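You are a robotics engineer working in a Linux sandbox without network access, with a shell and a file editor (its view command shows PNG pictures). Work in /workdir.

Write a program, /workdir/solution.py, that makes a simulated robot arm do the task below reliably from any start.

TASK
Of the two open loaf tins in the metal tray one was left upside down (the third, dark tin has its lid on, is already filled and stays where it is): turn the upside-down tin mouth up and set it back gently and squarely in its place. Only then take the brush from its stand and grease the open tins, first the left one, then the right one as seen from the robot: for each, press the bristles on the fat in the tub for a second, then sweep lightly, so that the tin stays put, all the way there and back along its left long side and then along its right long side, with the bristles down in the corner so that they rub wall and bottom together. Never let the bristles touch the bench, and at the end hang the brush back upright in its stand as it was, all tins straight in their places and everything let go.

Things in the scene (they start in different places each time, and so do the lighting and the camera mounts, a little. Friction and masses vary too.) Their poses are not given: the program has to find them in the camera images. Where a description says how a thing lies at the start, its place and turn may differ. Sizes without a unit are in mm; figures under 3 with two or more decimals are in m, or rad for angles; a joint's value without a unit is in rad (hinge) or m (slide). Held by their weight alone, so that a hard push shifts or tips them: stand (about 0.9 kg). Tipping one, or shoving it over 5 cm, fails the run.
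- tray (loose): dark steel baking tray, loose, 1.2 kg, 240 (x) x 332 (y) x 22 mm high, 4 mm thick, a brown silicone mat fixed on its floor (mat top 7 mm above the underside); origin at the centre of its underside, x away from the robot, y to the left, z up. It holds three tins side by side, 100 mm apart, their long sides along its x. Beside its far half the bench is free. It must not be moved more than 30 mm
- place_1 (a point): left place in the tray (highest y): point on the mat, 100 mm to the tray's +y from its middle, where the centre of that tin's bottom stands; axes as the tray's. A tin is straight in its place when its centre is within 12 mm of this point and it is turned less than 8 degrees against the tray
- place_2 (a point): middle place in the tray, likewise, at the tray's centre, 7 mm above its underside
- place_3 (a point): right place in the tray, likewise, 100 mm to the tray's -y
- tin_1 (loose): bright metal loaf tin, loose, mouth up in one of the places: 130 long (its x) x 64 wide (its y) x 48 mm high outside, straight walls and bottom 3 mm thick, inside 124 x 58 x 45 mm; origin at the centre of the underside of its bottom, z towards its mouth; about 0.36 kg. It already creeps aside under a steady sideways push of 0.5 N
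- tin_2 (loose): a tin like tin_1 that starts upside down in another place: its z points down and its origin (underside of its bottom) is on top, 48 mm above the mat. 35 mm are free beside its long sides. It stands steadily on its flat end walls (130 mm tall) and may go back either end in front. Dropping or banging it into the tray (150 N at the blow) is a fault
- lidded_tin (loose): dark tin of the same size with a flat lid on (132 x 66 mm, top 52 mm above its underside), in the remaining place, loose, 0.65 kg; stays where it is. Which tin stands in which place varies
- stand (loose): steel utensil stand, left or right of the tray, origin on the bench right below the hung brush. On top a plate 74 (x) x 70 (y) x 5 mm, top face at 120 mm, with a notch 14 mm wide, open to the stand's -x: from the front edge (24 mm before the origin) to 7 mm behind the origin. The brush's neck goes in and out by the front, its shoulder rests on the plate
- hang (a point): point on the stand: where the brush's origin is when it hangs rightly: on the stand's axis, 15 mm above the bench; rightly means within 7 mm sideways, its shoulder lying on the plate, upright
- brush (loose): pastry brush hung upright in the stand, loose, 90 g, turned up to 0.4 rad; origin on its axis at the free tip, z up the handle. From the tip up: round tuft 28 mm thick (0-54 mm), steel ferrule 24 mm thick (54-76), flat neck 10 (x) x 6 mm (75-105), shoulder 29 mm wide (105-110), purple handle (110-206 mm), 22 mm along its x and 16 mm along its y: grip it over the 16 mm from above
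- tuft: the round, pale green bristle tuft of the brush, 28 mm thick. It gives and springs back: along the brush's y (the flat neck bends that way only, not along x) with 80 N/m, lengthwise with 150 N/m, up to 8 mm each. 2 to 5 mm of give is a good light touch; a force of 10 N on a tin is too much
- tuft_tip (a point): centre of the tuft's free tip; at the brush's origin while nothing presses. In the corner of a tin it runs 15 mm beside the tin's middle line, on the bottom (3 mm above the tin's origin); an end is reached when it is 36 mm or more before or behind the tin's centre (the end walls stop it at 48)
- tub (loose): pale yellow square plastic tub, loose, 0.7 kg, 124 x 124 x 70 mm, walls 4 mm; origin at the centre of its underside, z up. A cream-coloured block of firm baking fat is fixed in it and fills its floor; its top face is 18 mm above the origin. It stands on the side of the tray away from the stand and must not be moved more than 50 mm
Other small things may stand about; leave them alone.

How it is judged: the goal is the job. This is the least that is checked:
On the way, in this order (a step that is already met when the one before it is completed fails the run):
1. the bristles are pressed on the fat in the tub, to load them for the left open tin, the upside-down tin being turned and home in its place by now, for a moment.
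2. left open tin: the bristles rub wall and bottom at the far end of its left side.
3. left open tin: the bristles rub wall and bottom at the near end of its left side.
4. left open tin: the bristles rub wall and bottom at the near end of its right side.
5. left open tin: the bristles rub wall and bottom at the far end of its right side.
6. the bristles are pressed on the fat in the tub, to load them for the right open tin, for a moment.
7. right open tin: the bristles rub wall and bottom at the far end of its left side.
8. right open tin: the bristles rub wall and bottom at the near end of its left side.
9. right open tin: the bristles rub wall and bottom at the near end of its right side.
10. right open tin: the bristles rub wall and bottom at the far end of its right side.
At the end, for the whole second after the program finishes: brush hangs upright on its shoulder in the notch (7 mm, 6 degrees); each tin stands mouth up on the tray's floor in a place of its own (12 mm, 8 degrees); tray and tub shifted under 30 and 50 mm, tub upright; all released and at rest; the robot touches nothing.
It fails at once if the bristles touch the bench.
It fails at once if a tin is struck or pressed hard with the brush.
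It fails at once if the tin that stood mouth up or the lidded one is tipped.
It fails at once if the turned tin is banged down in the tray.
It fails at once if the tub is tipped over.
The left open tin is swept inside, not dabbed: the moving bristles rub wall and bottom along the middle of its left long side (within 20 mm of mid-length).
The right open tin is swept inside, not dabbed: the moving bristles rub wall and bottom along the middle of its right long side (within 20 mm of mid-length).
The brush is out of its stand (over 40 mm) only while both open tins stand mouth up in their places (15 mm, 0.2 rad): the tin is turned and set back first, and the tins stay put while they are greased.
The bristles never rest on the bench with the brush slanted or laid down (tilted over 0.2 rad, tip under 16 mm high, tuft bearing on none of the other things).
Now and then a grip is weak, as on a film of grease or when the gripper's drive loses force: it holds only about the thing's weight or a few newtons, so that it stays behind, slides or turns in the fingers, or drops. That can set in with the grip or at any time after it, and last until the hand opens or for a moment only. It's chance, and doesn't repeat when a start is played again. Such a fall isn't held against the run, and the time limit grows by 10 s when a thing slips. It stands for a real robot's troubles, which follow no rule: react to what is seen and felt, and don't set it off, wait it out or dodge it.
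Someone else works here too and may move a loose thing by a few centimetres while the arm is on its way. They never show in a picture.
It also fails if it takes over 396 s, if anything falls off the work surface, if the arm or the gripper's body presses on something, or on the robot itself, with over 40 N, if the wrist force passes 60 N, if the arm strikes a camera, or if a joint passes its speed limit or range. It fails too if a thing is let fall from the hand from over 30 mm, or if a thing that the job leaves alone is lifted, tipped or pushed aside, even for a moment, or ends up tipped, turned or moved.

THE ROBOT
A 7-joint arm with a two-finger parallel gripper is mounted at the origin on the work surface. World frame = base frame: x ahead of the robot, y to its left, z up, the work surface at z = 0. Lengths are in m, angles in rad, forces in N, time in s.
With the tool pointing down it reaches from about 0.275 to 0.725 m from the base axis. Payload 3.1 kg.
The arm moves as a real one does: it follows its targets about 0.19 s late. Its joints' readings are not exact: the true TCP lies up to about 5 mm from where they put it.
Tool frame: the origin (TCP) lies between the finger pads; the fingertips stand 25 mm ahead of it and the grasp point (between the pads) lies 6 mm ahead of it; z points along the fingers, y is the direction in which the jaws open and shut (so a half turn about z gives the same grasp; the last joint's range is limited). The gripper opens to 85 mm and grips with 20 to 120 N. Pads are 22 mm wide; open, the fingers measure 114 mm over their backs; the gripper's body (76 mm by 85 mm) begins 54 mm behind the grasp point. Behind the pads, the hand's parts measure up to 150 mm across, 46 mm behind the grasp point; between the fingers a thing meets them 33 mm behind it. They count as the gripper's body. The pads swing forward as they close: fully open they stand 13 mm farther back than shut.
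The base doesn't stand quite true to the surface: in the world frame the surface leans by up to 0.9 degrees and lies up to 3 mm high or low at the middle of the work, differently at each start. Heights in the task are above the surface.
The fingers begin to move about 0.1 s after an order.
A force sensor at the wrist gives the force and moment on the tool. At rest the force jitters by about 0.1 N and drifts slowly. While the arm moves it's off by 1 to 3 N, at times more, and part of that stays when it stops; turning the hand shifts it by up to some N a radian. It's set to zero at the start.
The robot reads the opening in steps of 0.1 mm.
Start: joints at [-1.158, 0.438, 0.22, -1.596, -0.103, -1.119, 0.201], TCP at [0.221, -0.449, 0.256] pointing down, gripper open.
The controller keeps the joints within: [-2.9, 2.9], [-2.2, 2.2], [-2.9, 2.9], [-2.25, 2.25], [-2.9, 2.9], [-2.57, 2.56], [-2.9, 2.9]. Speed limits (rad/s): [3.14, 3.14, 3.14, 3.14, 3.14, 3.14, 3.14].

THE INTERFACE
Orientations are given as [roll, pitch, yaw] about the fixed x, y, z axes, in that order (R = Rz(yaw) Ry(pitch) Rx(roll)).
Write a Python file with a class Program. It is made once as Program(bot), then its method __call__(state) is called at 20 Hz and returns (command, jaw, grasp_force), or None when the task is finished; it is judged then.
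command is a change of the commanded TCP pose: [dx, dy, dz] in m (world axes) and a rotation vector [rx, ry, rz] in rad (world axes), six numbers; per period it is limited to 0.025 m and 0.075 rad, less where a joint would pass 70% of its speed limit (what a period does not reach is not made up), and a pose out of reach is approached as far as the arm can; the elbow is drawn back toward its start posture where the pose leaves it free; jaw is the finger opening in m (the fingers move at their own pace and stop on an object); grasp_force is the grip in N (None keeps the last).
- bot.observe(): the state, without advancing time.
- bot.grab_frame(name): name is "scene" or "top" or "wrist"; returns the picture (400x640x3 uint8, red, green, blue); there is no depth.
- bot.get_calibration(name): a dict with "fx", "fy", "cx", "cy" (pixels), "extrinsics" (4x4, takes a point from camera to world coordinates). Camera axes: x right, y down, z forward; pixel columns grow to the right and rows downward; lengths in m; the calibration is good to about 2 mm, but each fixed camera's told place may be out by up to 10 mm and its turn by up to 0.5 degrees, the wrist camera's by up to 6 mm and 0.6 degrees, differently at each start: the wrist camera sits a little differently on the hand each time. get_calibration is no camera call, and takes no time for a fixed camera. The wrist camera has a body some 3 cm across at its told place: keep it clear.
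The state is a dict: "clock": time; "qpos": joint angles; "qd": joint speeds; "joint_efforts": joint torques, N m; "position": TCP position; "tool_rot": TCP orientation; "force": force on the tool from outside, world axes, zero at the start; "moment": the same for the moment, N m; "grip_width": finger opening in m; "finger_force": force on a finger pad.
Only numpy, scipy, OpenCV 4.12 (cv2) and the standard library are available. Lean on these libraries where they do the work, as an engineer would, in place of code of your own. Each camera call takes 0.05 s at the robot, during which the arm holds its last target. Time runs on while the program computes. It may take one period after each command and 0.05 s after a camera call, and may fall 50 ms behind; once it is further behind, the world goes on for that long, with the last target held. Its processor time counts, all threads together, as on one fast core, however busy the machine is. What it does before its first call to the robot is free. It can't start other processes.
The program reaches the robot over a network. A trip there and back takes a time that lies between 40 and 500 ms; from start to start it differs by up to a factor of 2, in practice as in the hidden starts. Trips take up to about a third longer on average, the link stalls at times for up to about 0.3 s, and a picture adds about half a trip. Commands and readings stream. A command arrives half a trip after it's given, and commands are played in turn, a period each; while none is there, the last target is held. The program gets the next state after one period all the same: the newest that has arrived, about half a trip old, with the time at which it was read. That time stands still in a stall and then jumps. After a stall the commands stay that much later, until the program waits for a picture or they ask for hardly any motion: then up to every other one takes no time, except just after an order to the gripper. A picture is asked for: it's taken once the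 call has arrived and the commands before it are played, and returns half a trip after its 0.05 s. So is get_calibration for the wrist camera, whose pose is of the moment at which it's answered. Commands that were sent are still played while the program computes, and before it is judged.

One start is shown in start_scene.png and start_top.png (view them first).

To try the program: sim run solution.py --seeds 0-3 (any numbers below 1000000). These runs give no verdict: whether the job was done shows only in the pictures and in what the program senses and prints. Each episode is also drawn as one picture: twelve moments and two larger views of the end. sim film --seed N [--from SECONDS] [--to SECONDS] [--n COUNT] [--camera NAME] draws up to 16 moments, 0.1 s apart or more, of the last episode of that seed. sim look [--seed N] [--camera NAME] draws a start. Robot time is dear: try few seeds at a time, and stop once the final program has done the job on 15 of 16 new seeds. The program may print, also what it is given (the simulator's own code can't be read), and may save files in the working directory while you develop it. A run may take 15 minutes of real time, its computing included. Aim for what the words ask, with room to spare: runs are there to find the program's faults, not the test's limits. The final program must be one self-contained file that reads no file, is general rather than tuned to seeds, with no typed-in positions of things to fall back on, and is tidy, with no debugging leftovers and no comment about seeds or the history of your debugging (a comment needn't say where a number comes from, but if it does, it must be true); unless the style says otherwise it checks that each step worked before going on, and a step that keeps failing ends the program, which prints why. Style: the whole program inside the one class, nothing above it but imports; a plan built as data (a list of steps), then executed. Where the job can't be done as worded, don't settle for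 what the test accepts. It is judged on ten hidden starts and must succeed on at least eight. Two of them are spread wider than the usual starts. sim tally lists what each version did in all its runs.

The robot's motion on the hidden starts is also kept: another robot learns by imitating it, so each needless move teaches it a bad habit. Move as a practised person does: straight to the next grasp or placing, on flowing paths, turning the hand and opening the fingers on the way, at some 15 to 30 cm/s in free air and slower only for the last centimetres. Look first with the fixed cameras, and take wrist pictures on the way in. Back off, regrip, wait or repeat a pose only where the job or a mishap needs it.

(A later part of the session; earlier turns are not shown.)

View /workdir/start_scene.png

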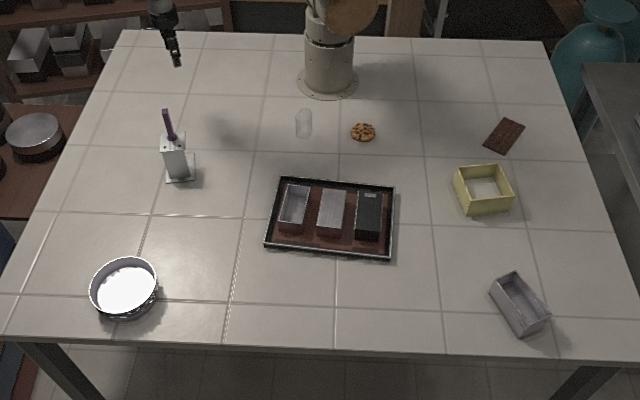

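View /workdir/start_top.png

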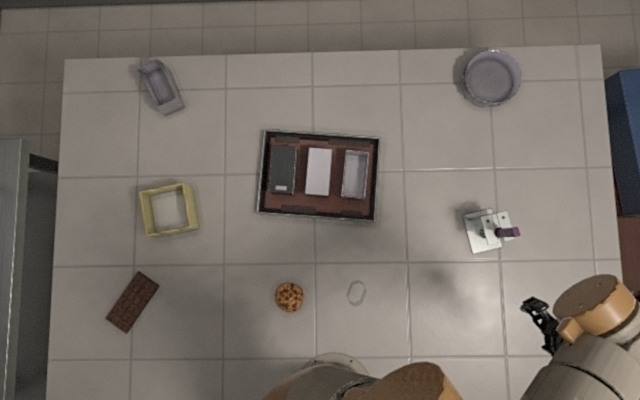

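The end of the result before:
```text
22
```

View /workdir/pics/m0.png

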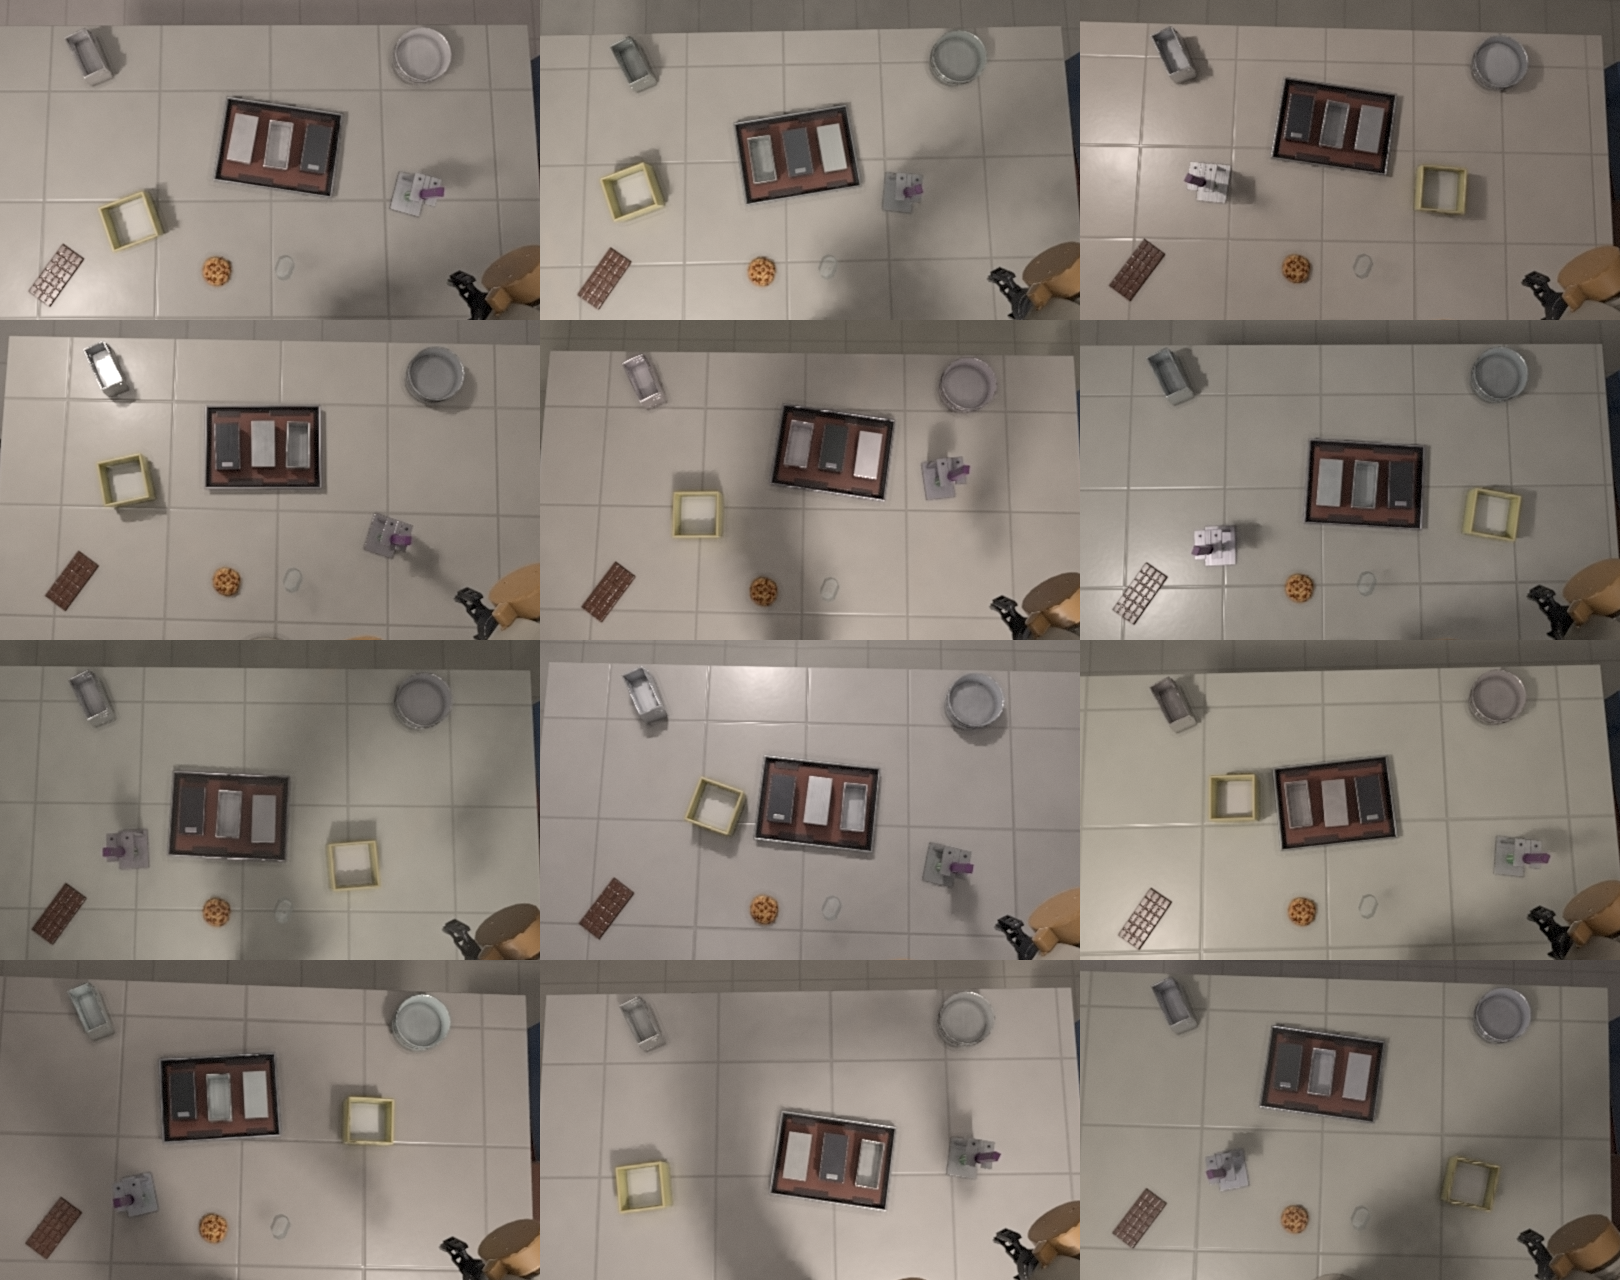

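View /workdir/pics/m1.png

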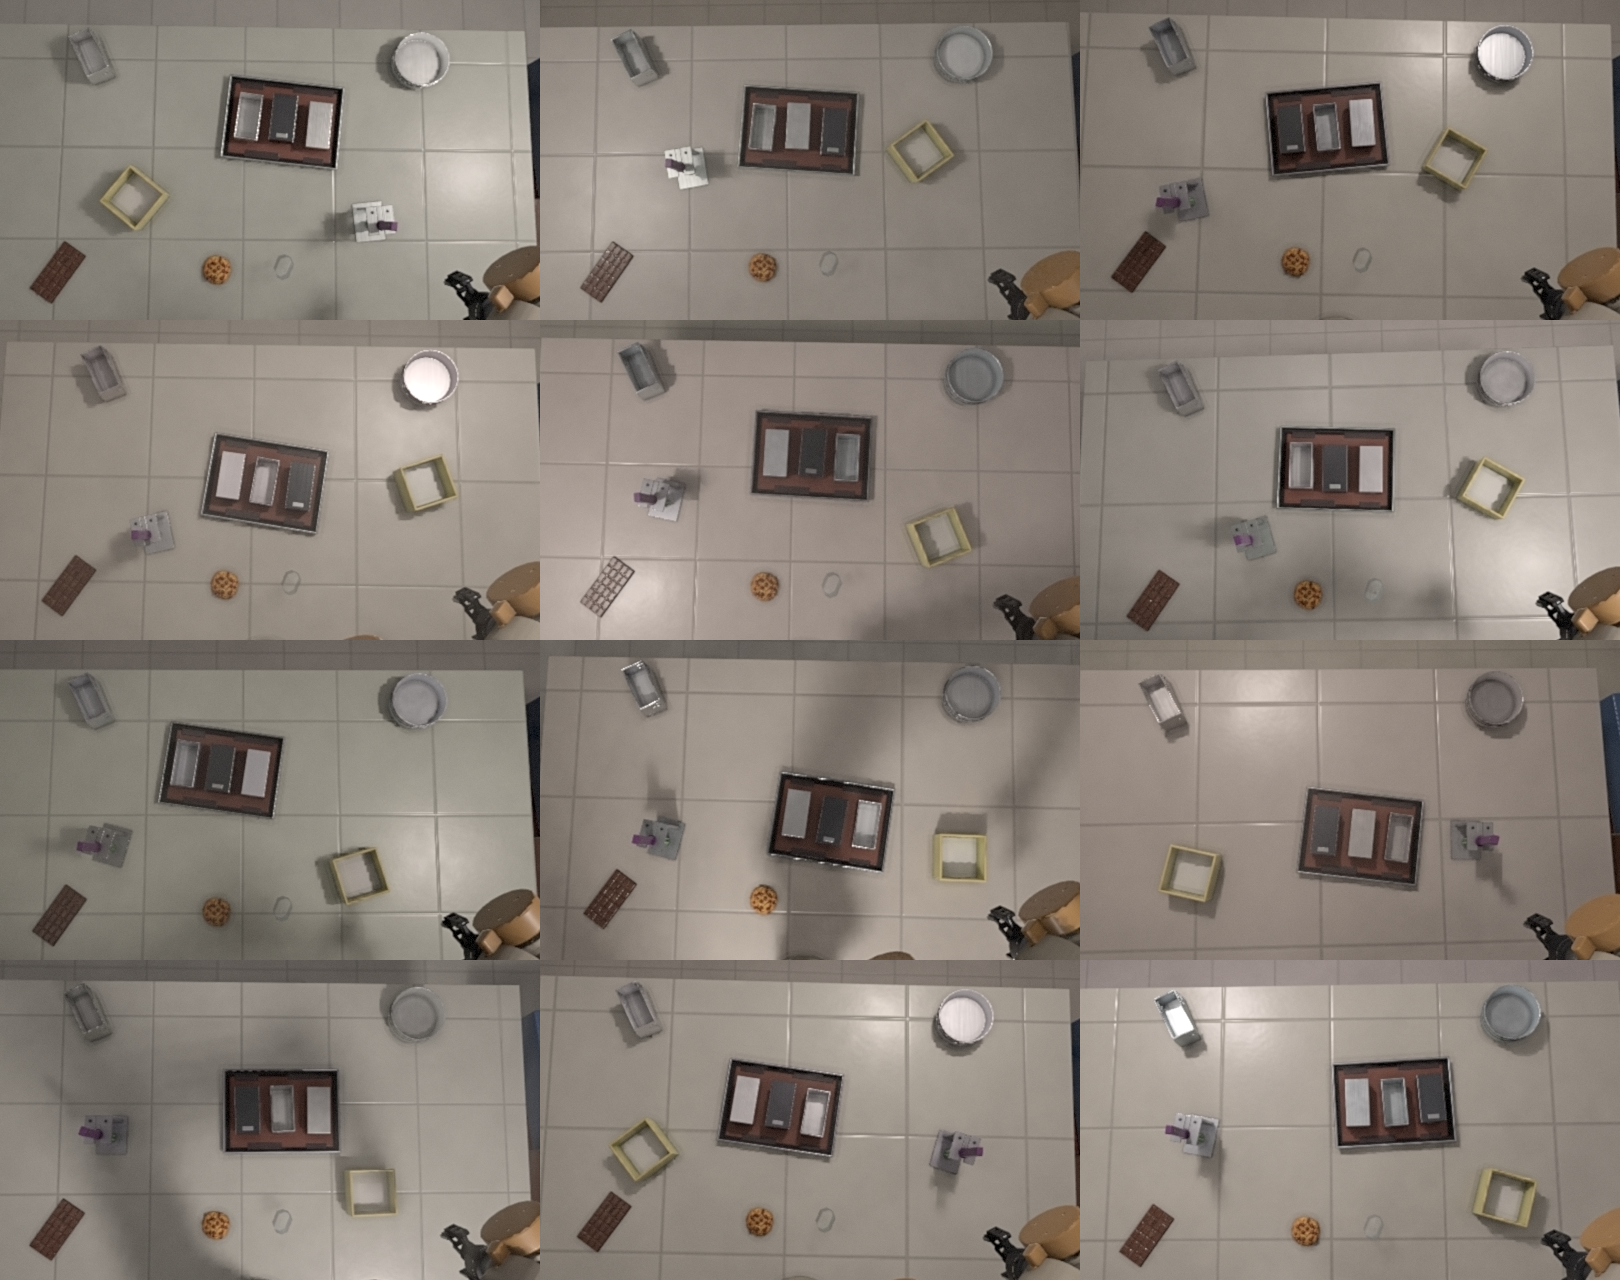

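```bash
cd /workdir; cat > probe2.py <<'E'
import numpy as np, cv2, pickle
from scipy.spatial.transform import Rotation as Ro
def ori(yaw,tilt=0): return Ro.from_euler('z',yaw)*Ro.from_euler('y',-tilt)*Ro.from_euler('x',np.pi)
class Program:
    def __init__(s, bot):
        s.bot=bot; s.g=None; s.log=[]; s.pics=[]; s.jaw=0.085
    def __call__(s, st):
        s.st=st
        if s.g is None:
            s.p=st['position'].copy(); s.R=Ro.from_euler('xyz',st['tool_rot']); s.g=s.run()
        c=next(s.g,None)
        s.log.append((st,s.p.copy(),s.R.as_matrix()))
        if c is None:
            pickle.dump((s.log,s.pics),open('data/p2.pkl','wb')); return None
        return c,s.jaw,40
    def go(s,p,R,T=None):
        p=np.array(p); p0=s.p.copy(); R0=s.R; w=(R*R0.inv()).as_rotvec()
        T=max(np.linalg.norm(p-p0)/0.2,np.linalg.norm(w)/0.8,0.6); n=int(T*20)
        for i in range(1,n+1):
            u=0.5-0.5*np.cos(np.pi*i/n); q=p0+u*(p-p0); Q=Ro.from_rotvec(u*w)*R0
            c=np.r_[q-s.p,(Q*s.R.inv()).as_rotvec()]; s.p=q; s.R=Q; yield c
        for i in range(22): yield np.zeros(6)
    def pic(s):
        d={'st':s.st}
        for n in ('wrist','scene'):
            d[n]=s.bot.grab_frame(n); d[n+'_c']=s.bot.get_calibration(n)
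        d['st2']=s.bot.observe()
        s.pics.append(d)
    def run(s):
        s.pic()
        yield from s.go([0.46,-0.36,0.32],ori(-0.2)); s.pic()
        yield from s.go([0.46,-0.36,0.26],ori(-0.2)); s.pic()
        yield from s.go([0.58,-0.06,0.24],ori(-0.15)); s.pic()
        yield from s.go([0.48,0.05,0.15],ori(-0.15,0.78)); s.pic()
        s.jaw=0.064
        yield from s.go([0.55,0.05,0.2],ori(1.5,-0.78)); s.pic()
        s.jaw=0.016
        yield from s.go([0.55,0.05,0.2],ori(0,0)); s.pic()
        s.jaw=0.0
        yield from s.go([0.55,0.05,0.2],ori(-1.5,-0.78)); s.pic()
        s.jaw=0.04
        yield from s.go([0.42,0.33,0.24],ori(0,0)); s.pic()
E
sim run probe2.py --seeds 0; cat > v2.py <<'E'
import pickle,cv2,numpy as np
from scipy.spatial.transform import Rotation as Ro
np.set_printoptions(precision=4,suppress=True,linewidth=200)
log,pics=pickle.load(open('data/p2.pkl','rb'))
ims=[d['wrist'][:,:,::-1] for d in pics]
cv2.imwrite('pics/m0.png',np.vstack([np.hstack(ims[i*3:i*3+3]) for i in range(3)]))
ims=[d['scene'][:,:,::-1] for d in pics]
cv2.imwrite('pics/m1.png',np.vstack([np.hstack(ims[i*3:i*3+3]) for i in range(3)]))
for d in pics:
    st=d['st2'];T=np.eye(4);T[:3,:3]=Ro.from_euler('xyz',st['tool_rot']).as_matrix();T[:3,3]=st['position']
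    X=np.linalg.inv(T)@d['wrist_c']['extrinsics'];print(X[:3,3],Ro.from_matrix(X[:3,:3]).as_rotvec(),st['qpos'],st['force'],st['moment'],st['grip_width'])
for st,p,R in log[::3]:
    print('%.2f'%st['clock'],p,(st['position']-p)*1000,(Ro.from_euler('xyz',st['tool_rot'])*Ro.from_matrix(R).inv()).as_rotvec(),st['force'].round(2))
E
python3 v2.py
```

View /workdir/pics/m0.png

View /workdir/pics/m1.png

```text
seed 0: ran (30.39 s)
  peaks (forces smoothed over 0.04 s; joint_speed as a share of its limit): {'wrist_N': 1.72, 'joint_speed': 0.68}
seed 0 drawn, picture: /workdir/pics/film_25_0.png
1 run
[ 0.0735  0.0091 -0.1181] [-0.2304 -0.2303  1.5584] [-1.1577  0.4451  0.2205 -1.6017 -0.1017 -1.1194  0.2013] [-0.4021 -0.2359  0.0788] [-0.0203  0.0122  0.0107] 0.08536500000000001
[ 0.0736  0.009  -0.1181] [-0.2305 -0.2303  1.5582] [-0.8662  0.5242  0.497  -1.2337 -0.2413 -1.4283 -0.194 ] [-1.5803 -0.4522 -0.1116] [-0.0046  0.0764  0.0176] 0.08505
[ 0.0735  0.009  -0.1181] [-0.2305 -0.2305  1.5582] [-0.8158  0.5772  0.4025 -1.3267 -0.2228 -1.2688 -0.2073] [-1.5195 -0.2764 -0.1236] [-0.0045  0.0568 -0.005 ] 0.08505
[ 0.0735  0.009  -0.1181] [-0.2305 -0.2302  1.5583] [-0.2442  0.5901  0.3825 -1.3701 -0.2279 -1.2112  0.3085] [-1.901  -0.5442  0.1594] [-0.027   0.0833  0.0137] 0.08505
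[ 0.0736  0.0092 -0.1182] [-0.2303 -0.2302  1.5587] [ 0.7356  0.7287 -0.4923 -2.1686  0.1426  0.2468  0.4601] [-1.1331 -0.1956 -0.4455] [0.0957 0.5816 0.0073] 0.08505
[ 0.0733  0.009  -0.1181] [-0.231  -0.2314  1.5581] [ 0.4922  1.0289  0.045  -1.1838 -0.7581 -1.5646 -0.7053] [-1.271  -2.043   1.3395] [ 0.6524  0.0007 -0.0011] 0.06405
[ 0.0735  0.0093 -0.1182] [-0.2303 -0.2303  1.5586] [ 0.0316  0.7489  0.2007 -1.1747 -0.1242 -1.3624  0.2302] [-1.7848 -0.4941  0.307 ] [ 0.0071 -0.0608  0.0221] 0.015960000000000002
[ 0.0736  0.0092 -0.1183] [-0.2302 -0.2305  1.5585] [-0.6114  0.8805  0.5563 -1.1709  0.4549 -1.4622  1.211 ] [ 0.005  -0.3851  1.0136] [-0.7192 -0.0512 -0.0214] 0.0
[ 0.0734  0.009  -0.1181] [-0.2305 -0.2302  1.5581] [ 0.3277  0.5398  0.5387 -1.4279 -0.1827 -1.343   0.8733] [-1.6056 -0.1661  0.2852] [ 0.0074 -0.0669  0.015 ] 0.040005
0.00 [ 0.2204 -0.4448  0.2511] [-0.8768 -0.3104 -0.2523] [ 0.      0.     -0.0033] [0. 0. 0.]
0.82 [ 0.2333 -0.4403  0.2548] [-13.8865  -4.9424  -3.9278] [ 0.0004  0.0006 -0.0525] [-0.38 -0.24 -0.15]
0.97 [ 0.26   -0.4308  0.2625] [-40.6095 -14.4273 -11.6095] [ 0.0014  0.0018 -0.154 ] [-0.15 -0.15 -0.12]
1.12 [ 0.2971 -0.4177  0.2731] [-74.1595 -26.5503 -21.0906] [ 0.0029  0.0025 -0.2781] [-1.64  0.15 -0.87]
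1.27 [ 0.3397 -0.4026  0.2854] [-95.793  -36.8406 -24.3685] [-0.0023 -0.0015 -0.365 ] [-1.63 -0.39 -0.03]
1.43 [ 0.3824 -0.3875  0.2977] [-106.4209  -41.5245  -26.197 ] [-0.0034 -0.0042 -0.4083] [-0.86 -0.52 -1.56]
1.57 [ 0.4195 -0.3743  0.3083] [-104.4263  -40.8879  -25.0698] [-0.0029 -0.0063 -0.4016] [-1.69  0.33 -0.72]
1.73 [ 0.4462 -0.3649  0.316 ] [-88.2464 -35.8302 -16.9879] [-0.0074 -0.0128 -0.3426] [-0.37  0.93 -0.2 ]
1.88 [ 0.4591 -0.3603  0.3197] [-60.8909 -25.6103  -9.3373] [-0.0068 -0.0142 -0.2391] [-0.53 -0.23  0.13]
2.02 [ 0.46 -0.36  0.32] [-28.6465 -13.688   -0.2562] [-0.007  -0.0162 -0.1178] [-0.09  0.28 -0.47]
2.17 [ 0.46 -0.36  0.32] [-7.1339 -5.5979  5.6544] [-0.0067 -0.0177 -0.0372] [-1.57  0.1   0.24]
2.33 [ 0.46 -0.36  0.32] [-0.4023 -3.515   6.3041] [-0.005  -0.0151 -0.0083] [-1.62 -0.33 -0.03]
2.48 [ 0.46 -0.36  0.32] [ 1.626  -2.7168  5.9101] [-0.0039 -0.0142  0.0004] [-1.49 -0.09 -0.34]
2.62 [ 0.46 -0.36  0.32] [ 0.5367 -4.6192  6.0089] [-0.0068 -0.0121 -0.0007] [-1.32 -0.6  -0.16]
2.77 [ 0.46 -0.36  0.32] [ 0.7587 -4.2098  5.7468] [-0.0056 -0.0123 -0.0005] [-1.33 -0.29 -0.5 ]
2.92 [ 0.46 -0.36  0.32] [ 0.8928 -3.9048  5.6046] [-0.0046 -0.0125 -0.0007] [-1.19 -0.44 -0.21]
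3.08 [ 0.46  -0.36   0.319] [ 0.9845 -3.7118  6.5603] [-0.004  -0.0127 -0.0008] [-1.26 -0.3  -0.19]
3.98 [ 0.46  -0.36   0.305] [ 0.9924 -3.5885 20.4813] [-0.0035 -0.0129 -0.001 ] [-1.4  -0.37 -0.15]
4.13 [ 0.46   -0.36    0.2822] [ 0.9042 -3.5825 43.1488] [-0.0034 -0.0127 -0.0013] [-1.22 -0.86  0.2 ]
4.28 [ 0.46  -0.36   0.264] [ 1.9252 -4.9728 57.0489] [-0.0062 -0.0165 -0.0029] [-1.33 -0.67  1.12]
4.43 [ 0.46 -0.36  0.26] [ 1.132  -3.845  41.4287] [-0.0034 -0.0128 -0.0015] [-2.06  0.01 -0.01]
4.58 [ 0.46 -0.36  0.26] [ 0.7367 -3.5384 20.7283] [-0.0021 -0.011  -0.0005] [-1.22 -0.49 -0.58]
4.73 [ 0.46 -0.36  0.26] [ 0.4839 -3.2795  8.5192] [-0.0017 -0.0103 -0.0004] [-1.3  -0.57 -0.34]
4.88 [ 0.46 -0.36  0.26] [ 1.2394 -3.6608  6.7109] [-0.0036 -0.0132 -0.0017] [-1.53 -0.45  0.05]
5.03 [ 0.46 -0.36  0.26] [ 1.0419 -3.5848  6.0298] [-0.0038 -0.0131 -0.0013] [-1.53 -0.4  -0.09]
5.18 [ 0.46 -0.36  0.26] [ 0.4805 -3.213   5.2042] [-0.0029 -0.0116 -0.0008] [-1.66 -0.68 -0.07]
5.33 [ 0.46 -0.36  0.26] [-0.1002 -2.7471  4.5062] [-0.0021 -0.01   -0.0003] [-1.54 -0.41 -0.13]
5.48 [ 0.46 -0.36  0.26] [ 0.206  -2.9654  4.7461] [-0.0024 -0.0108 -0.0005] [-1.56 -0.49  0.02]
6.40 [ 0.4626 -0.3535  0.2596] [ -1.541  -10.0446   5.9076] [-0.0035 -0.013  -0.0021] [-1.5  -0.37 -0.22]
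6.55 [ 0.4701 -0.3347  0.2583] [ -9.0665 -28.848    7.1686] [-0.0035 -0.013  -0.0053] [-1.44 -0.36 -0.16]
6.70 [ 0.4819 -0.3052  0.2563] [-19.5847 -56.9626   9.0836] [-0.0039 -0.014  -0.0097] [-1.18 -0.7   0.22]
6.85 [ 0.497  -0.2674  0.2538] [-29.6996 -82.9211   8.1613] [-0.0007 -0.012  -0.0162] [-0.88 -1.17  0.12]
7.00 [ 0.5141 -0.2247  0.251 ] [ -37.685  -101.6186   10.351 ] [-0.0015 -0.0115 -0.0178] [-1.83 -0.74  0.35]
7.15 [ 0.5317 -0.1807  0.248 ] [ -41.8163 -113.18     12.0568] [-0.0024 -0.0127 -0.019 ] [-1.16 -0.22  1.39]
7.30 [ 0.5483 -0.1393  0.2453] [ -42.5137 -115.1634   12.29  ] [-0.0023 -0.0126 -0.0186] [-1.62 -0.73 -0.41]
7.45 [ 0.5624 -0.1039  0.2429] [ -40.2687 -108.0081   11.8076] [-0.0014 -0.0121 -0.0197] [-1.98  0.82  0.01]
7.60 [ 0.5729 -0.0777  0.2412] [-34.0471 -91.102   12.7966] [-0.0005 -0.0152 -0.0186] [-1.04  0.02 -0.48]
7.75 [ 0.5788 -0.0629  0.2402] [-26.0717 -66.0815  11.1   ] [-0.001  -0.014  -0.0118] [-2.51  0.14  0.1 ]
7.90 [ 0.58 -0.06  0.24] [-12.8419 -36.8131   9.1903] [-0.0002 -0.0191 -0.0061] [-1.1   1.07  0.73]
8.05 [ 0.58 -0.06  0.24] [ -4.4483 -15.0981   7.5169] [-0.0012 -0.0169 -0.0013] [-1.49  0.7  -0.58]
8.20 [ 0.58 -0.06  0.24] [-0.2393 -5.7649  5.9463] [-0.0015 -0.0148 -0.0005] [-1.75 -0.1   0.08]
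8.35 [ 0.58 -0.06  0.24] [ 1.1448 -3.0042  5.5535] [-0.001  -0.0142  0.0007] [-1.79 -0.69  0.49]
8.50 [ 0.58 -0.06  0.24] [ 1.2315 -4.2028  5.7228] [-0.0038 -0.014  -0.0014] [-1.32 -0.39  0.  ]
8.65 [ 0.58 -0.06  0.24] [ 1.3593 -4.8216  5.8036] [-0.0059 -0.014  -0.0017] [-1.46 -0.9  -0.1 ]
8.80 [ 0.58 -0.06  0.24] [ 1.169  -4.0446  5.5954] [-0.0041 -0.0135 -0.0014] [-1.37 -0.37 -0.03]
8.95 [ 0.58 -0.06  0.24] [ 1.1089 -3.815   5.5519] [-0.0036 -0.0133 -0.0012] [-1.86 -0.35 -0.03]
9.87 [ 0.574  -0.0534  0.2346] [  7.0407 -10.2069  10.9088] [ 0.0042  0.0334 -0.0011] [-1.74 -0.64 -0.15]
10.02 [ 0.5573 -0.0351  0.2196] [ 23.6521 -28.5145  25.8834] [ 0.0236  0.1616 -0.0012] [-1.87 -0.59  0.11]
10.17 [ 0.5341 -0.0095  0.1987] [ 46.6945 -52.5758  42.0458] [ 0.05    0.3234 -0.0021] [-0.89 -0.32 -0.52]
10.32 [0.5099 0.0171 0.1769] [ 62.1519 -67.8411  53.6036] [ 0.0636  0.4287 -0.005 ] [-0.8  -2.13  0.22]
10.47 [0.4905 0.0384 0.1595] [ 65.1539 -70.5514  56.42  ] [ 0.0632  0.4498 -0.014 ] [-0.62  0.39 -0.01]
10.62 [0.4807 0.0492 0.1506] [ 59.148  -66.169   50.1374] [ 0.0481  0.39   -0.0239] [-1.64 -1.57 -0.57]
10.77 [0.48 0.05 0.15] [ 43.3697 -47.1875  30.8046] [ 0.0436  0.2874 -0.0199] [-1.9  -1.58  0.39]
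10.92 [0.48 0.05 0.15] [ 25.5541 -27.3881  12.6938] [ 0.0322  0.2054 -0.0117] [-1.39 -0.35 -1.91]
11.07 [0.48 0.05 0.15] [ 21.4665 -19.8814  11.8315] [ 0.0195  0.1546 -0.0033] [-1.38 -0.07 -1.31]
11.22 [0.48 0.05 0.15] [ 21.9922 -21.9887  14.638 ] [ 0.0162  0.1358 -0.0079] [-1.92  0.08 -1.65]
11.37 [0.48 0.05 0.15] [ 21.0647 -21.2586  14.5451] [ 0.0145  0.1308 -0.0048] [-1.5   0.08 -0.67]
11.52 [0.48 0.05 0.15] [ 18.891  -23.497   14.4719] [ 0.0154  0.1325 -0.0096] [-1.5  -0.67 -1.  ]
11.67 [0.48 0.05 0.15] [ 19.6065 -24.1962  15.0949] [ 0.0168  0.1308 -0.0116] [-1.29 -0.55 -0.46]
11.82 [0.4801 0.05   0.15  ] [ 19.5133 -24.6627  15.0806] [ 0.0179  0.1297 -0.0139] [-0.99 -0.5  -0.89]
12.72 [0.481  0.05   0.1507] [ 18.6173 -24.5973  14.3922] [ 0.0309  0.1123 -0.0316] [-1.15 -0.02 -0.62]
12.88 [0.483  0.05   0.1521] [ 16.4651 -24.6867  12.8688] [ 0.0577  0.0752 -0.0693] [-1.23 -0.19 -0.65]
13.03 [0.486  0.05   0.1543] [ 13.5823 -24.7321  10.7385] [ 0.0919  0.0273 -0.1199] [-1.13 -0.92 -0.81]
13.18 [0.4899 0.05   0.1571] [ 10.7281 -24.9428   8.7279] [ 0.1268 -0.0231 -0.1774] [-1.57 -0.42 -0.47]
13.32 [0.4946 0.05   0.1604] [  8.2627 -24.3919   6.673 ] [ 0.1531 -0.0692 -0.2264] [-1.42 -0.86 -0.87]
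13.47 [0.4999 0.05   0.1642] [  5.9809 -24.3461   4.9586] [ 0.1715 -0.1111 -0.271 ] [-2.23 -0.39 -0.35]
13.62 [0.5058 0.05   0.1684] [  3.9903 -23.7564   3.1917] [ 0.182  -0.1473 -0.3071] [-2.31 -1.   -1.47]
13.78 [0.5119 0.05   0.1728] [  2.4693 -23.4182   1.8881] [ 0.1838 -0.178  -0.3336] [-2.11 -1.25  0.36]
13.93 [0.5181 0.05   0.1772] [  1.7517 -23.1308   2.0984] [ 0.179  -0.2042 -0.3488] [-2.6  -2.03 -0.75]
14.07 [0.5242 0.05   0.1816] [  2.6244 -22.9803   4.7211] [ 0.1689 -0.2269 -0.3516] [-1.63 -0.85  0.65]
14.22 [0.5301 0.05   0.1858] [  2.7913 -23.2268   4.7553] [ 0.1491 -0.236  -0.3417] [-1.77 -0.93 -0.3 ]
14.38 [0.5354 0.05   0.1896] [  3.5904 -23.5193   5.2192] [ 0.1248 -0.2359 -0.3202] [-1.84 -2.61  0.47]
14.53 [0.5401 0.05   0.1929] [  4.8177 -23.7444   5.8985] [ 0.0966 -0.2257 -0.2884] [-1.73 -1.46  0.74]
14.68 [0.544  0.05   0.1957] [  6.457  -23.8885   6.8438] [ 0.0648 -0.2054 -0.2481] [-1.86 -1.82  0.14]
14.82 [0.547  0.05   0.1979] [  8.4819 -24.3056   7.9913] [ 0.0298 -0.1755 -0.2021] [-2.59 -1.45  0.65]
14.97 [0.549  0.05   0.1993] [ 10.9086 -26.9834   9.543 ] [-0.0089 -0.1373 -0.1557] [-2.16 -1.54  0.51]
15.12 [0.5499 0.05   0.2   ] [ 13.5168 -28.3986  11.2917] [-0.0501 -0.0918 -0.1047] [-2.21 -1.79  0.8 ]
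15.28 [0.55 0.05 0.2 ] [ 16.0333 -28.3153  12.9797] [-0.0891 -0.0457 -0.0549] [-1.46 -2.14  0.43]
15.43 [0.55 0.05 0.2 ] [ 18.2861 -27.2854  14.5503] [-0.1169 -0.0177 -0.0199] [-0.94 -2.19  1.12]
15.57 [0.55 0.05 0.2 ] [ 19.0835 -25.4102  14.7636] [-0.1277 -0.0065 -0.0039] [-1.54 -2.74  1.19]
15.72 [0.55 0.05 0.2 ] [ 19.4162 -24.2912  14.8143] [-0.1298 -0.0039  0.0011] [-1.   -2.14  1.11]
15.88 [0.55 0.05 0.2 ] [ 19.5057 -23.5381  14.4145] [-0.13   -0.0028  0.0032] [-1.54 -2.2   1.12]
16.02 [0.55 0.05 0.2 ] [ 19.6448 -23.9403  14.8238] [-0.1317 -0.0031  0.0034] [-1.37 -2.54  1.11]
16.18 [0.55 0.05 0.2 ] [ 19.8208 -24.5726  15.3896] [-0.1335 -0.0037  0.0031] [-1.62 -2.18  1.01]
16.32 [0.55 0.05 0.2 ] [ 19.9093 -24.8212  15.6934] [-0.1355 -0.0028  0.0052] [-1.75 -2.23  1.17]
17.23 [0.55 0.05 0.2 ] [ 19.5292 -24.7126  15.245 ] [-0.1466  0.0134  0.034 ] [-1.5  -2.31  1.29]
17.38 [0.55 0.05 0.2 ] [ 19.5049 -24.5652  15.1079] [-0.1734  0.0471  0.0983] [-1.38 -2.62  0.9 ]
17.53 [0.55 0.05 0.2 ] [ 20.603  -22.2679  14.3815] [-0.2051  0.0884  0.1848] [-1.05 -1.9  -0.66]
17.68 [0.55 0.05 0.2 ] [ 19.9283 -22.1393  15.5036] [-0.24    0.1351  0.2587] [-2.35 -1.68  1.01]
17.83 [0.55 0.05 0.2 ] [ 19.9039 -23.4473  15.0993] [-0.2636  0.1802  0.3182] [-1.52 -1.76  0.87]
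17.98 [0.55 0.05 0.2 ] [ 19.8395 -23.6178  14.8493] [-0.2779  0.2198  0.3637] [-2.59 -1.34  0.92]
18.13 [0.55 0.05 0.2 ] [ 19.6598 -23.9449  13.5822] [-0.2806  0.2529  0.3905] [-2.53 -1.84  0.87]
18.28 [0.55 0.05 0.2 ] [ 18.4308 -24.431    9.4573] [-0.2706  0.2812  0.3984] [-1.17 -1.81  0.11]
18.43 [0.55 0.05 0.2 ] [ 17.1252 -25.3234  10.5099] [-0.2501  0.2945  0.384 ] [-2.7  -1.34  1.4 ]
18.58 [0.55 0.05 0.2 ] [ 18.8389 -25.0998  11.6427] [-0.2174  0.2862  0.3514] [-2.15 -0.91  0.75]
18.73 [0.55 0.05 0.2 ] [ 19.5182 -23.0901  11.5849] [-0.1758  0.2689  0.3044] [-1.98 -0.68  0.45]
18.88 [0.55 0.05 0.2 ] [ 19.6198 -23.5087  12.187 ] [-0.1337  0.2425  0.2372] [-1.44 -0.62  0.48]
19.03 [0.55 0.05 0.2 ] [ 19.7176 -23.5424  12.7611] [-0.0895  0.2078  0.1564] [-2.13 -0.88  0.26]
19.18 [0.55 0.05 0.2 ] [ 19.6867 -23.602   13.1712] [-0.049   0.1719  0.0738] [-2.66 -0.94  0.59]
19.33 [0.55 0.05 0.2 ] [ 19.489  -24.9332  13.7762] [-0.025   0.1475  0.0191] [-2.39 -0.81 -0.79]
19.48 [0.55 0.05 0.2 ] [ 19.3742 -25.7337  14.9075] [-0.0151  0.1365 -0.003 ] [-1.96 -0.69  0.11]
19.63 [0.55 0.05 0.2 ] [ 19.12   -22.9041  14.4387] [-0.0073  0.1347 -0.007 ] [-1.59  0.18  0.27]
19.78 [0.55 0.05 0.2 ] [ 19.4136 -24.0453  14.8211] [-0.0094  0.1331 -0.0077] [-1.43 -0.4   0.43]
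19.93 [0.55 0.05 0.2 ] [ 19.5129 -24.3129  14.9989] [-0.0099  0.1325 -0.0077] [-1.76 -0.3   0.11]
20.08 [0.55 0.05 0.2 ] [ 19.5659 -24.5076  15.0741] [-0.0103  0.1322 -0.0076] [-1.86 -0.29  0.22]
20.23 [0.55 0.05 0.2 ] [ 19.5728 -24.566   15.0994] [-0.0113  0.1312 -0.0054] [-1.63 -0.42  0.17]
21.15 [0.55 0.05 0.2 ] [ 19.6091 -24.5959  15.0932] [-0.0222  0.1177  0.0266] [-1.54 -0.28  0.19]
21.30 [0.55 0.05 0.2 ] [ 19.7326 -24.4634  15.0857] [-0.0448  0.0886  0.094 ] [-1.89  0.04  0.08]
21.45 [0.55 0.05 0.2 ] [ 19.1405 -24.4128  14.8118] [-0.0735  0.0507  0.1823] [-2.34 -0.19 -0.66]
21.60 [0.55 0.05 0.2 ] [ 20.6082 -25.2112  18.6457] [-0.0973  0.0095  0.2653] [-1.28 -0.14  0.86]
21.75 [0.55 0.05 0.2 ] [ 20.123  -25.1313  16.5401] [-0.1091 -0.0194  0.3368] [-1.48  0.89  0.14]
21.90 [0.55 0.05 0.2 ] [ 20.2088 -25.2364  16.1903] [-0.113  -0.0473  0.3915] [-1.58 -0.02  0.91]
22.05 [0.55 0.05 0.2 ] [ 20.2983 -25.3663  15.7342] [-0.1076 -0.0701  0.425 ] [-1.43 -0.16  0.93]
22.20 [0.55 0.05 0.2 ] [ 20.293  -25.6269  15.1824] [-0.0939 -0.0866  0.4352] [-1.11  0.22  0.13]
22.35 [0.55 0.05 0.2 ] [ 20.2396 -26.0503  14.7344] [-0.0735 -0.0959  0.4217] [-0.97  0.79  0.6 ]
22.50 [0.55 0.05 0.2 ] [ 21.0773 -26.7159  15.2414] [-0.0477 -0.0987  0.3852] [-0.25  0.01  1.03]
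22.65 [0.55 0.05 0.2 ] [ 20.5204 -27.8813  16.3641] [-0.017  -0.0892  0.33  ] [-0.86 -0.34  1.09]
22.80 [0.55 0.05 0.2 ] [ 20.1998 -28.0417  15.7933] [ 0.0181 -0.0698  0.2565] [-0.17  0.06  0.79]
22.95 [0.55 0.05 0.2 ] [ 19.3534 -27.9165  13.1627] [ 0.0586 -0.0374  0.1698] [-0.49  0.01  1.05]
23.10 [0.55 0.05 0.2 ] [ 19.2299 -27.7732  12.5878] [ 0.0958 -0.0047  0.0829] [-0.24 -0.05  1.1 ]
23.25 [0.55 0.05 0.2 ] [ 19.3311 -26.1287  14.0674] [0.119  0.0136 0.0291] [ 0.09 -0.49  1.19]
23.40 [0.55 0.05 0.2 ] [ 19.6652 -24.9797  15.0802] [0.1283 0.0199 0.0087] [ 0.26 -0.6   1.08]
23.55 [0.55 0.05 0.2 ] [ 20.2628 -23.1321  16.1403] [0.1344 0.0208 0.0031] [ 0.57 -0.29  1.24]
23.70 [0.55 0.05 0.2 ] [ 19.8896 -23.9927  15.5346] [0.1323 0.0217 0.0024] [ 0.02 -0.79  1.36]
23.85 [0.55 0.05 0.2 ] [ 19.7497 -24.3155  15.3272] [0.1316 0.022  0.0022] [ 0.37 -0.54  0.97]
24.00 [0.55 0.05 0.2 ] [ 19.6818 -24.514   15.2241] [0.1311 0.0221 0.0021] [ 0.07 -0.68  0.85]
24.15 [0.5498 0.0504 0.2001] [ 19.826  -25.0051  15.1052] [0.1318 0.0232 0.0001] [ 0.45 -0.62  1.07]
25.06 [0.547  0.0565 0.2009] [ 22.6435 -31.1245  14.1746] [ 0.1439  0.0389 -0.0299] [ 0.27 -0.54  1.12]
25.21 [0.5409 0.0697 0.2028] [ 28.693  -44.2534  12.248 ] [ 0.17    0.0723 -0.0942] [ 0.3  -0.52  1.22]
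25.36 [0.5318 0.0891 0.2056] [ 36.315  -62.0104   9.6406] [ 0.2026  0.1181 -0.1785] [ 0.25 -0.46  1.01]
25.51 [0.5203 0.1139 0.2091] [ 43.8636 -81.4667   7.2372] [ 0.2311  0.1627 -0.2603] [ 0.85 -2.47  0.68]
25.66 [0.507  0.1427 0.2132] [ 50.0161 -91.4022   5.8636] [ 0.2529  0.2064 -0.3183] [-0.37  0.02  0.56]
25.81 [0.4925 0.1739 0.2177] [ 54.5741 -99.7559   4.6029] [ 0.263   0.2447 -0.3633] [-0.2  -0.97  1.  ]
25.96 [0.4775 0.2061 0.2223] [  57.4347 -105.5934    3.8833] [ 0.2616  0.2742 -0.3926] [-0.04 -0.84  1.66]
26.11 [0.463  0.2373 0.2268] [  58.2182 -107.0543    3.8219] [ 0.2483  0.2925 -0.4021] [ 0.61 -1.36  1.7 ]
26.26 [0.4497 0.2661 0.2309] [  56.8312 -104.1554    4.4157] [ 0.2243  0.298  -0.3911] [-0.74 -0.46  0.63]
26.41 [0.4382 0.2909 0.2344] [ 53.3905 -97.0603   5.6467] [ 0.1916  0.2904 -0.36  ] [ 0.21 -1.05  0.72]
26.56 [0.4291 0.3103 0.2372] [ 48.0786 -86.1455   7.4091] [ 0.1528  0.2706 -0.3099] [-0.68 -0.01  0.49]
26.71 [0.423  0.3235 0.2391] [ 41.18   -71.8613   9.6452] [ 0.1106  0.2408 -0.2427] [-1.89  0.08  0.23]
26.86 [0.4202 0.3296 0.2399] [ 33.1257 -55.0157  12.2113] [ 0.0672  0.2037 -0.1617] [-3.09  0.13  0.43]
26.92 [0.42 0.33 0.24] [ 29.6562 -47.6104  13.279 ] [ 0.0507  0.1881 -0.1266] [-1.75  0.42 -0.12]
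27.16 [0.42 0.33 0.24] [ 19.4366 -24.9685  16.307 ] [ 0.0064  0.1424 -0.0243] [-2.29 -0.03  0.57]
27.31 [0.42 0.33 0.24] [ 20.0846 -25.6609  16.2018] [-0.0031  0.1345 -0.0164] [-1.27 -0.68 -0.37]
27.46 [0.42 0.33 0.24] [ 19.4062 -26.0826  15.9862] [-0.0092  0.1313 -0.0103] [-2.21 -0.55  0.18]
27.61 [0.42 0.33 0.24] [ 20.8548 -25.2859  16.669 ] [-0.0106  0.1259 -0.0072] [-1.85 -0.26  0.45]
27.76 [0.42 0.33 0.24] [ 20.4762 -25.2468  15.6068] [-0.0117  0.1287 -0.007 ] [-1.97 -0.31  0.18]
27.91 [0.42 0.33 0.24] [ 20.0144 -24.8522  15.2123] [-0.0112  0.1305 -0.0071] [-1.72 -0.7   0.22]
28.06 [0.42 0.33 0.24] [ 19.8035 -24.7046  15.142 ] [-0.011   0.1313 -0.0072] [-1.65 -0.56  0.47]
```

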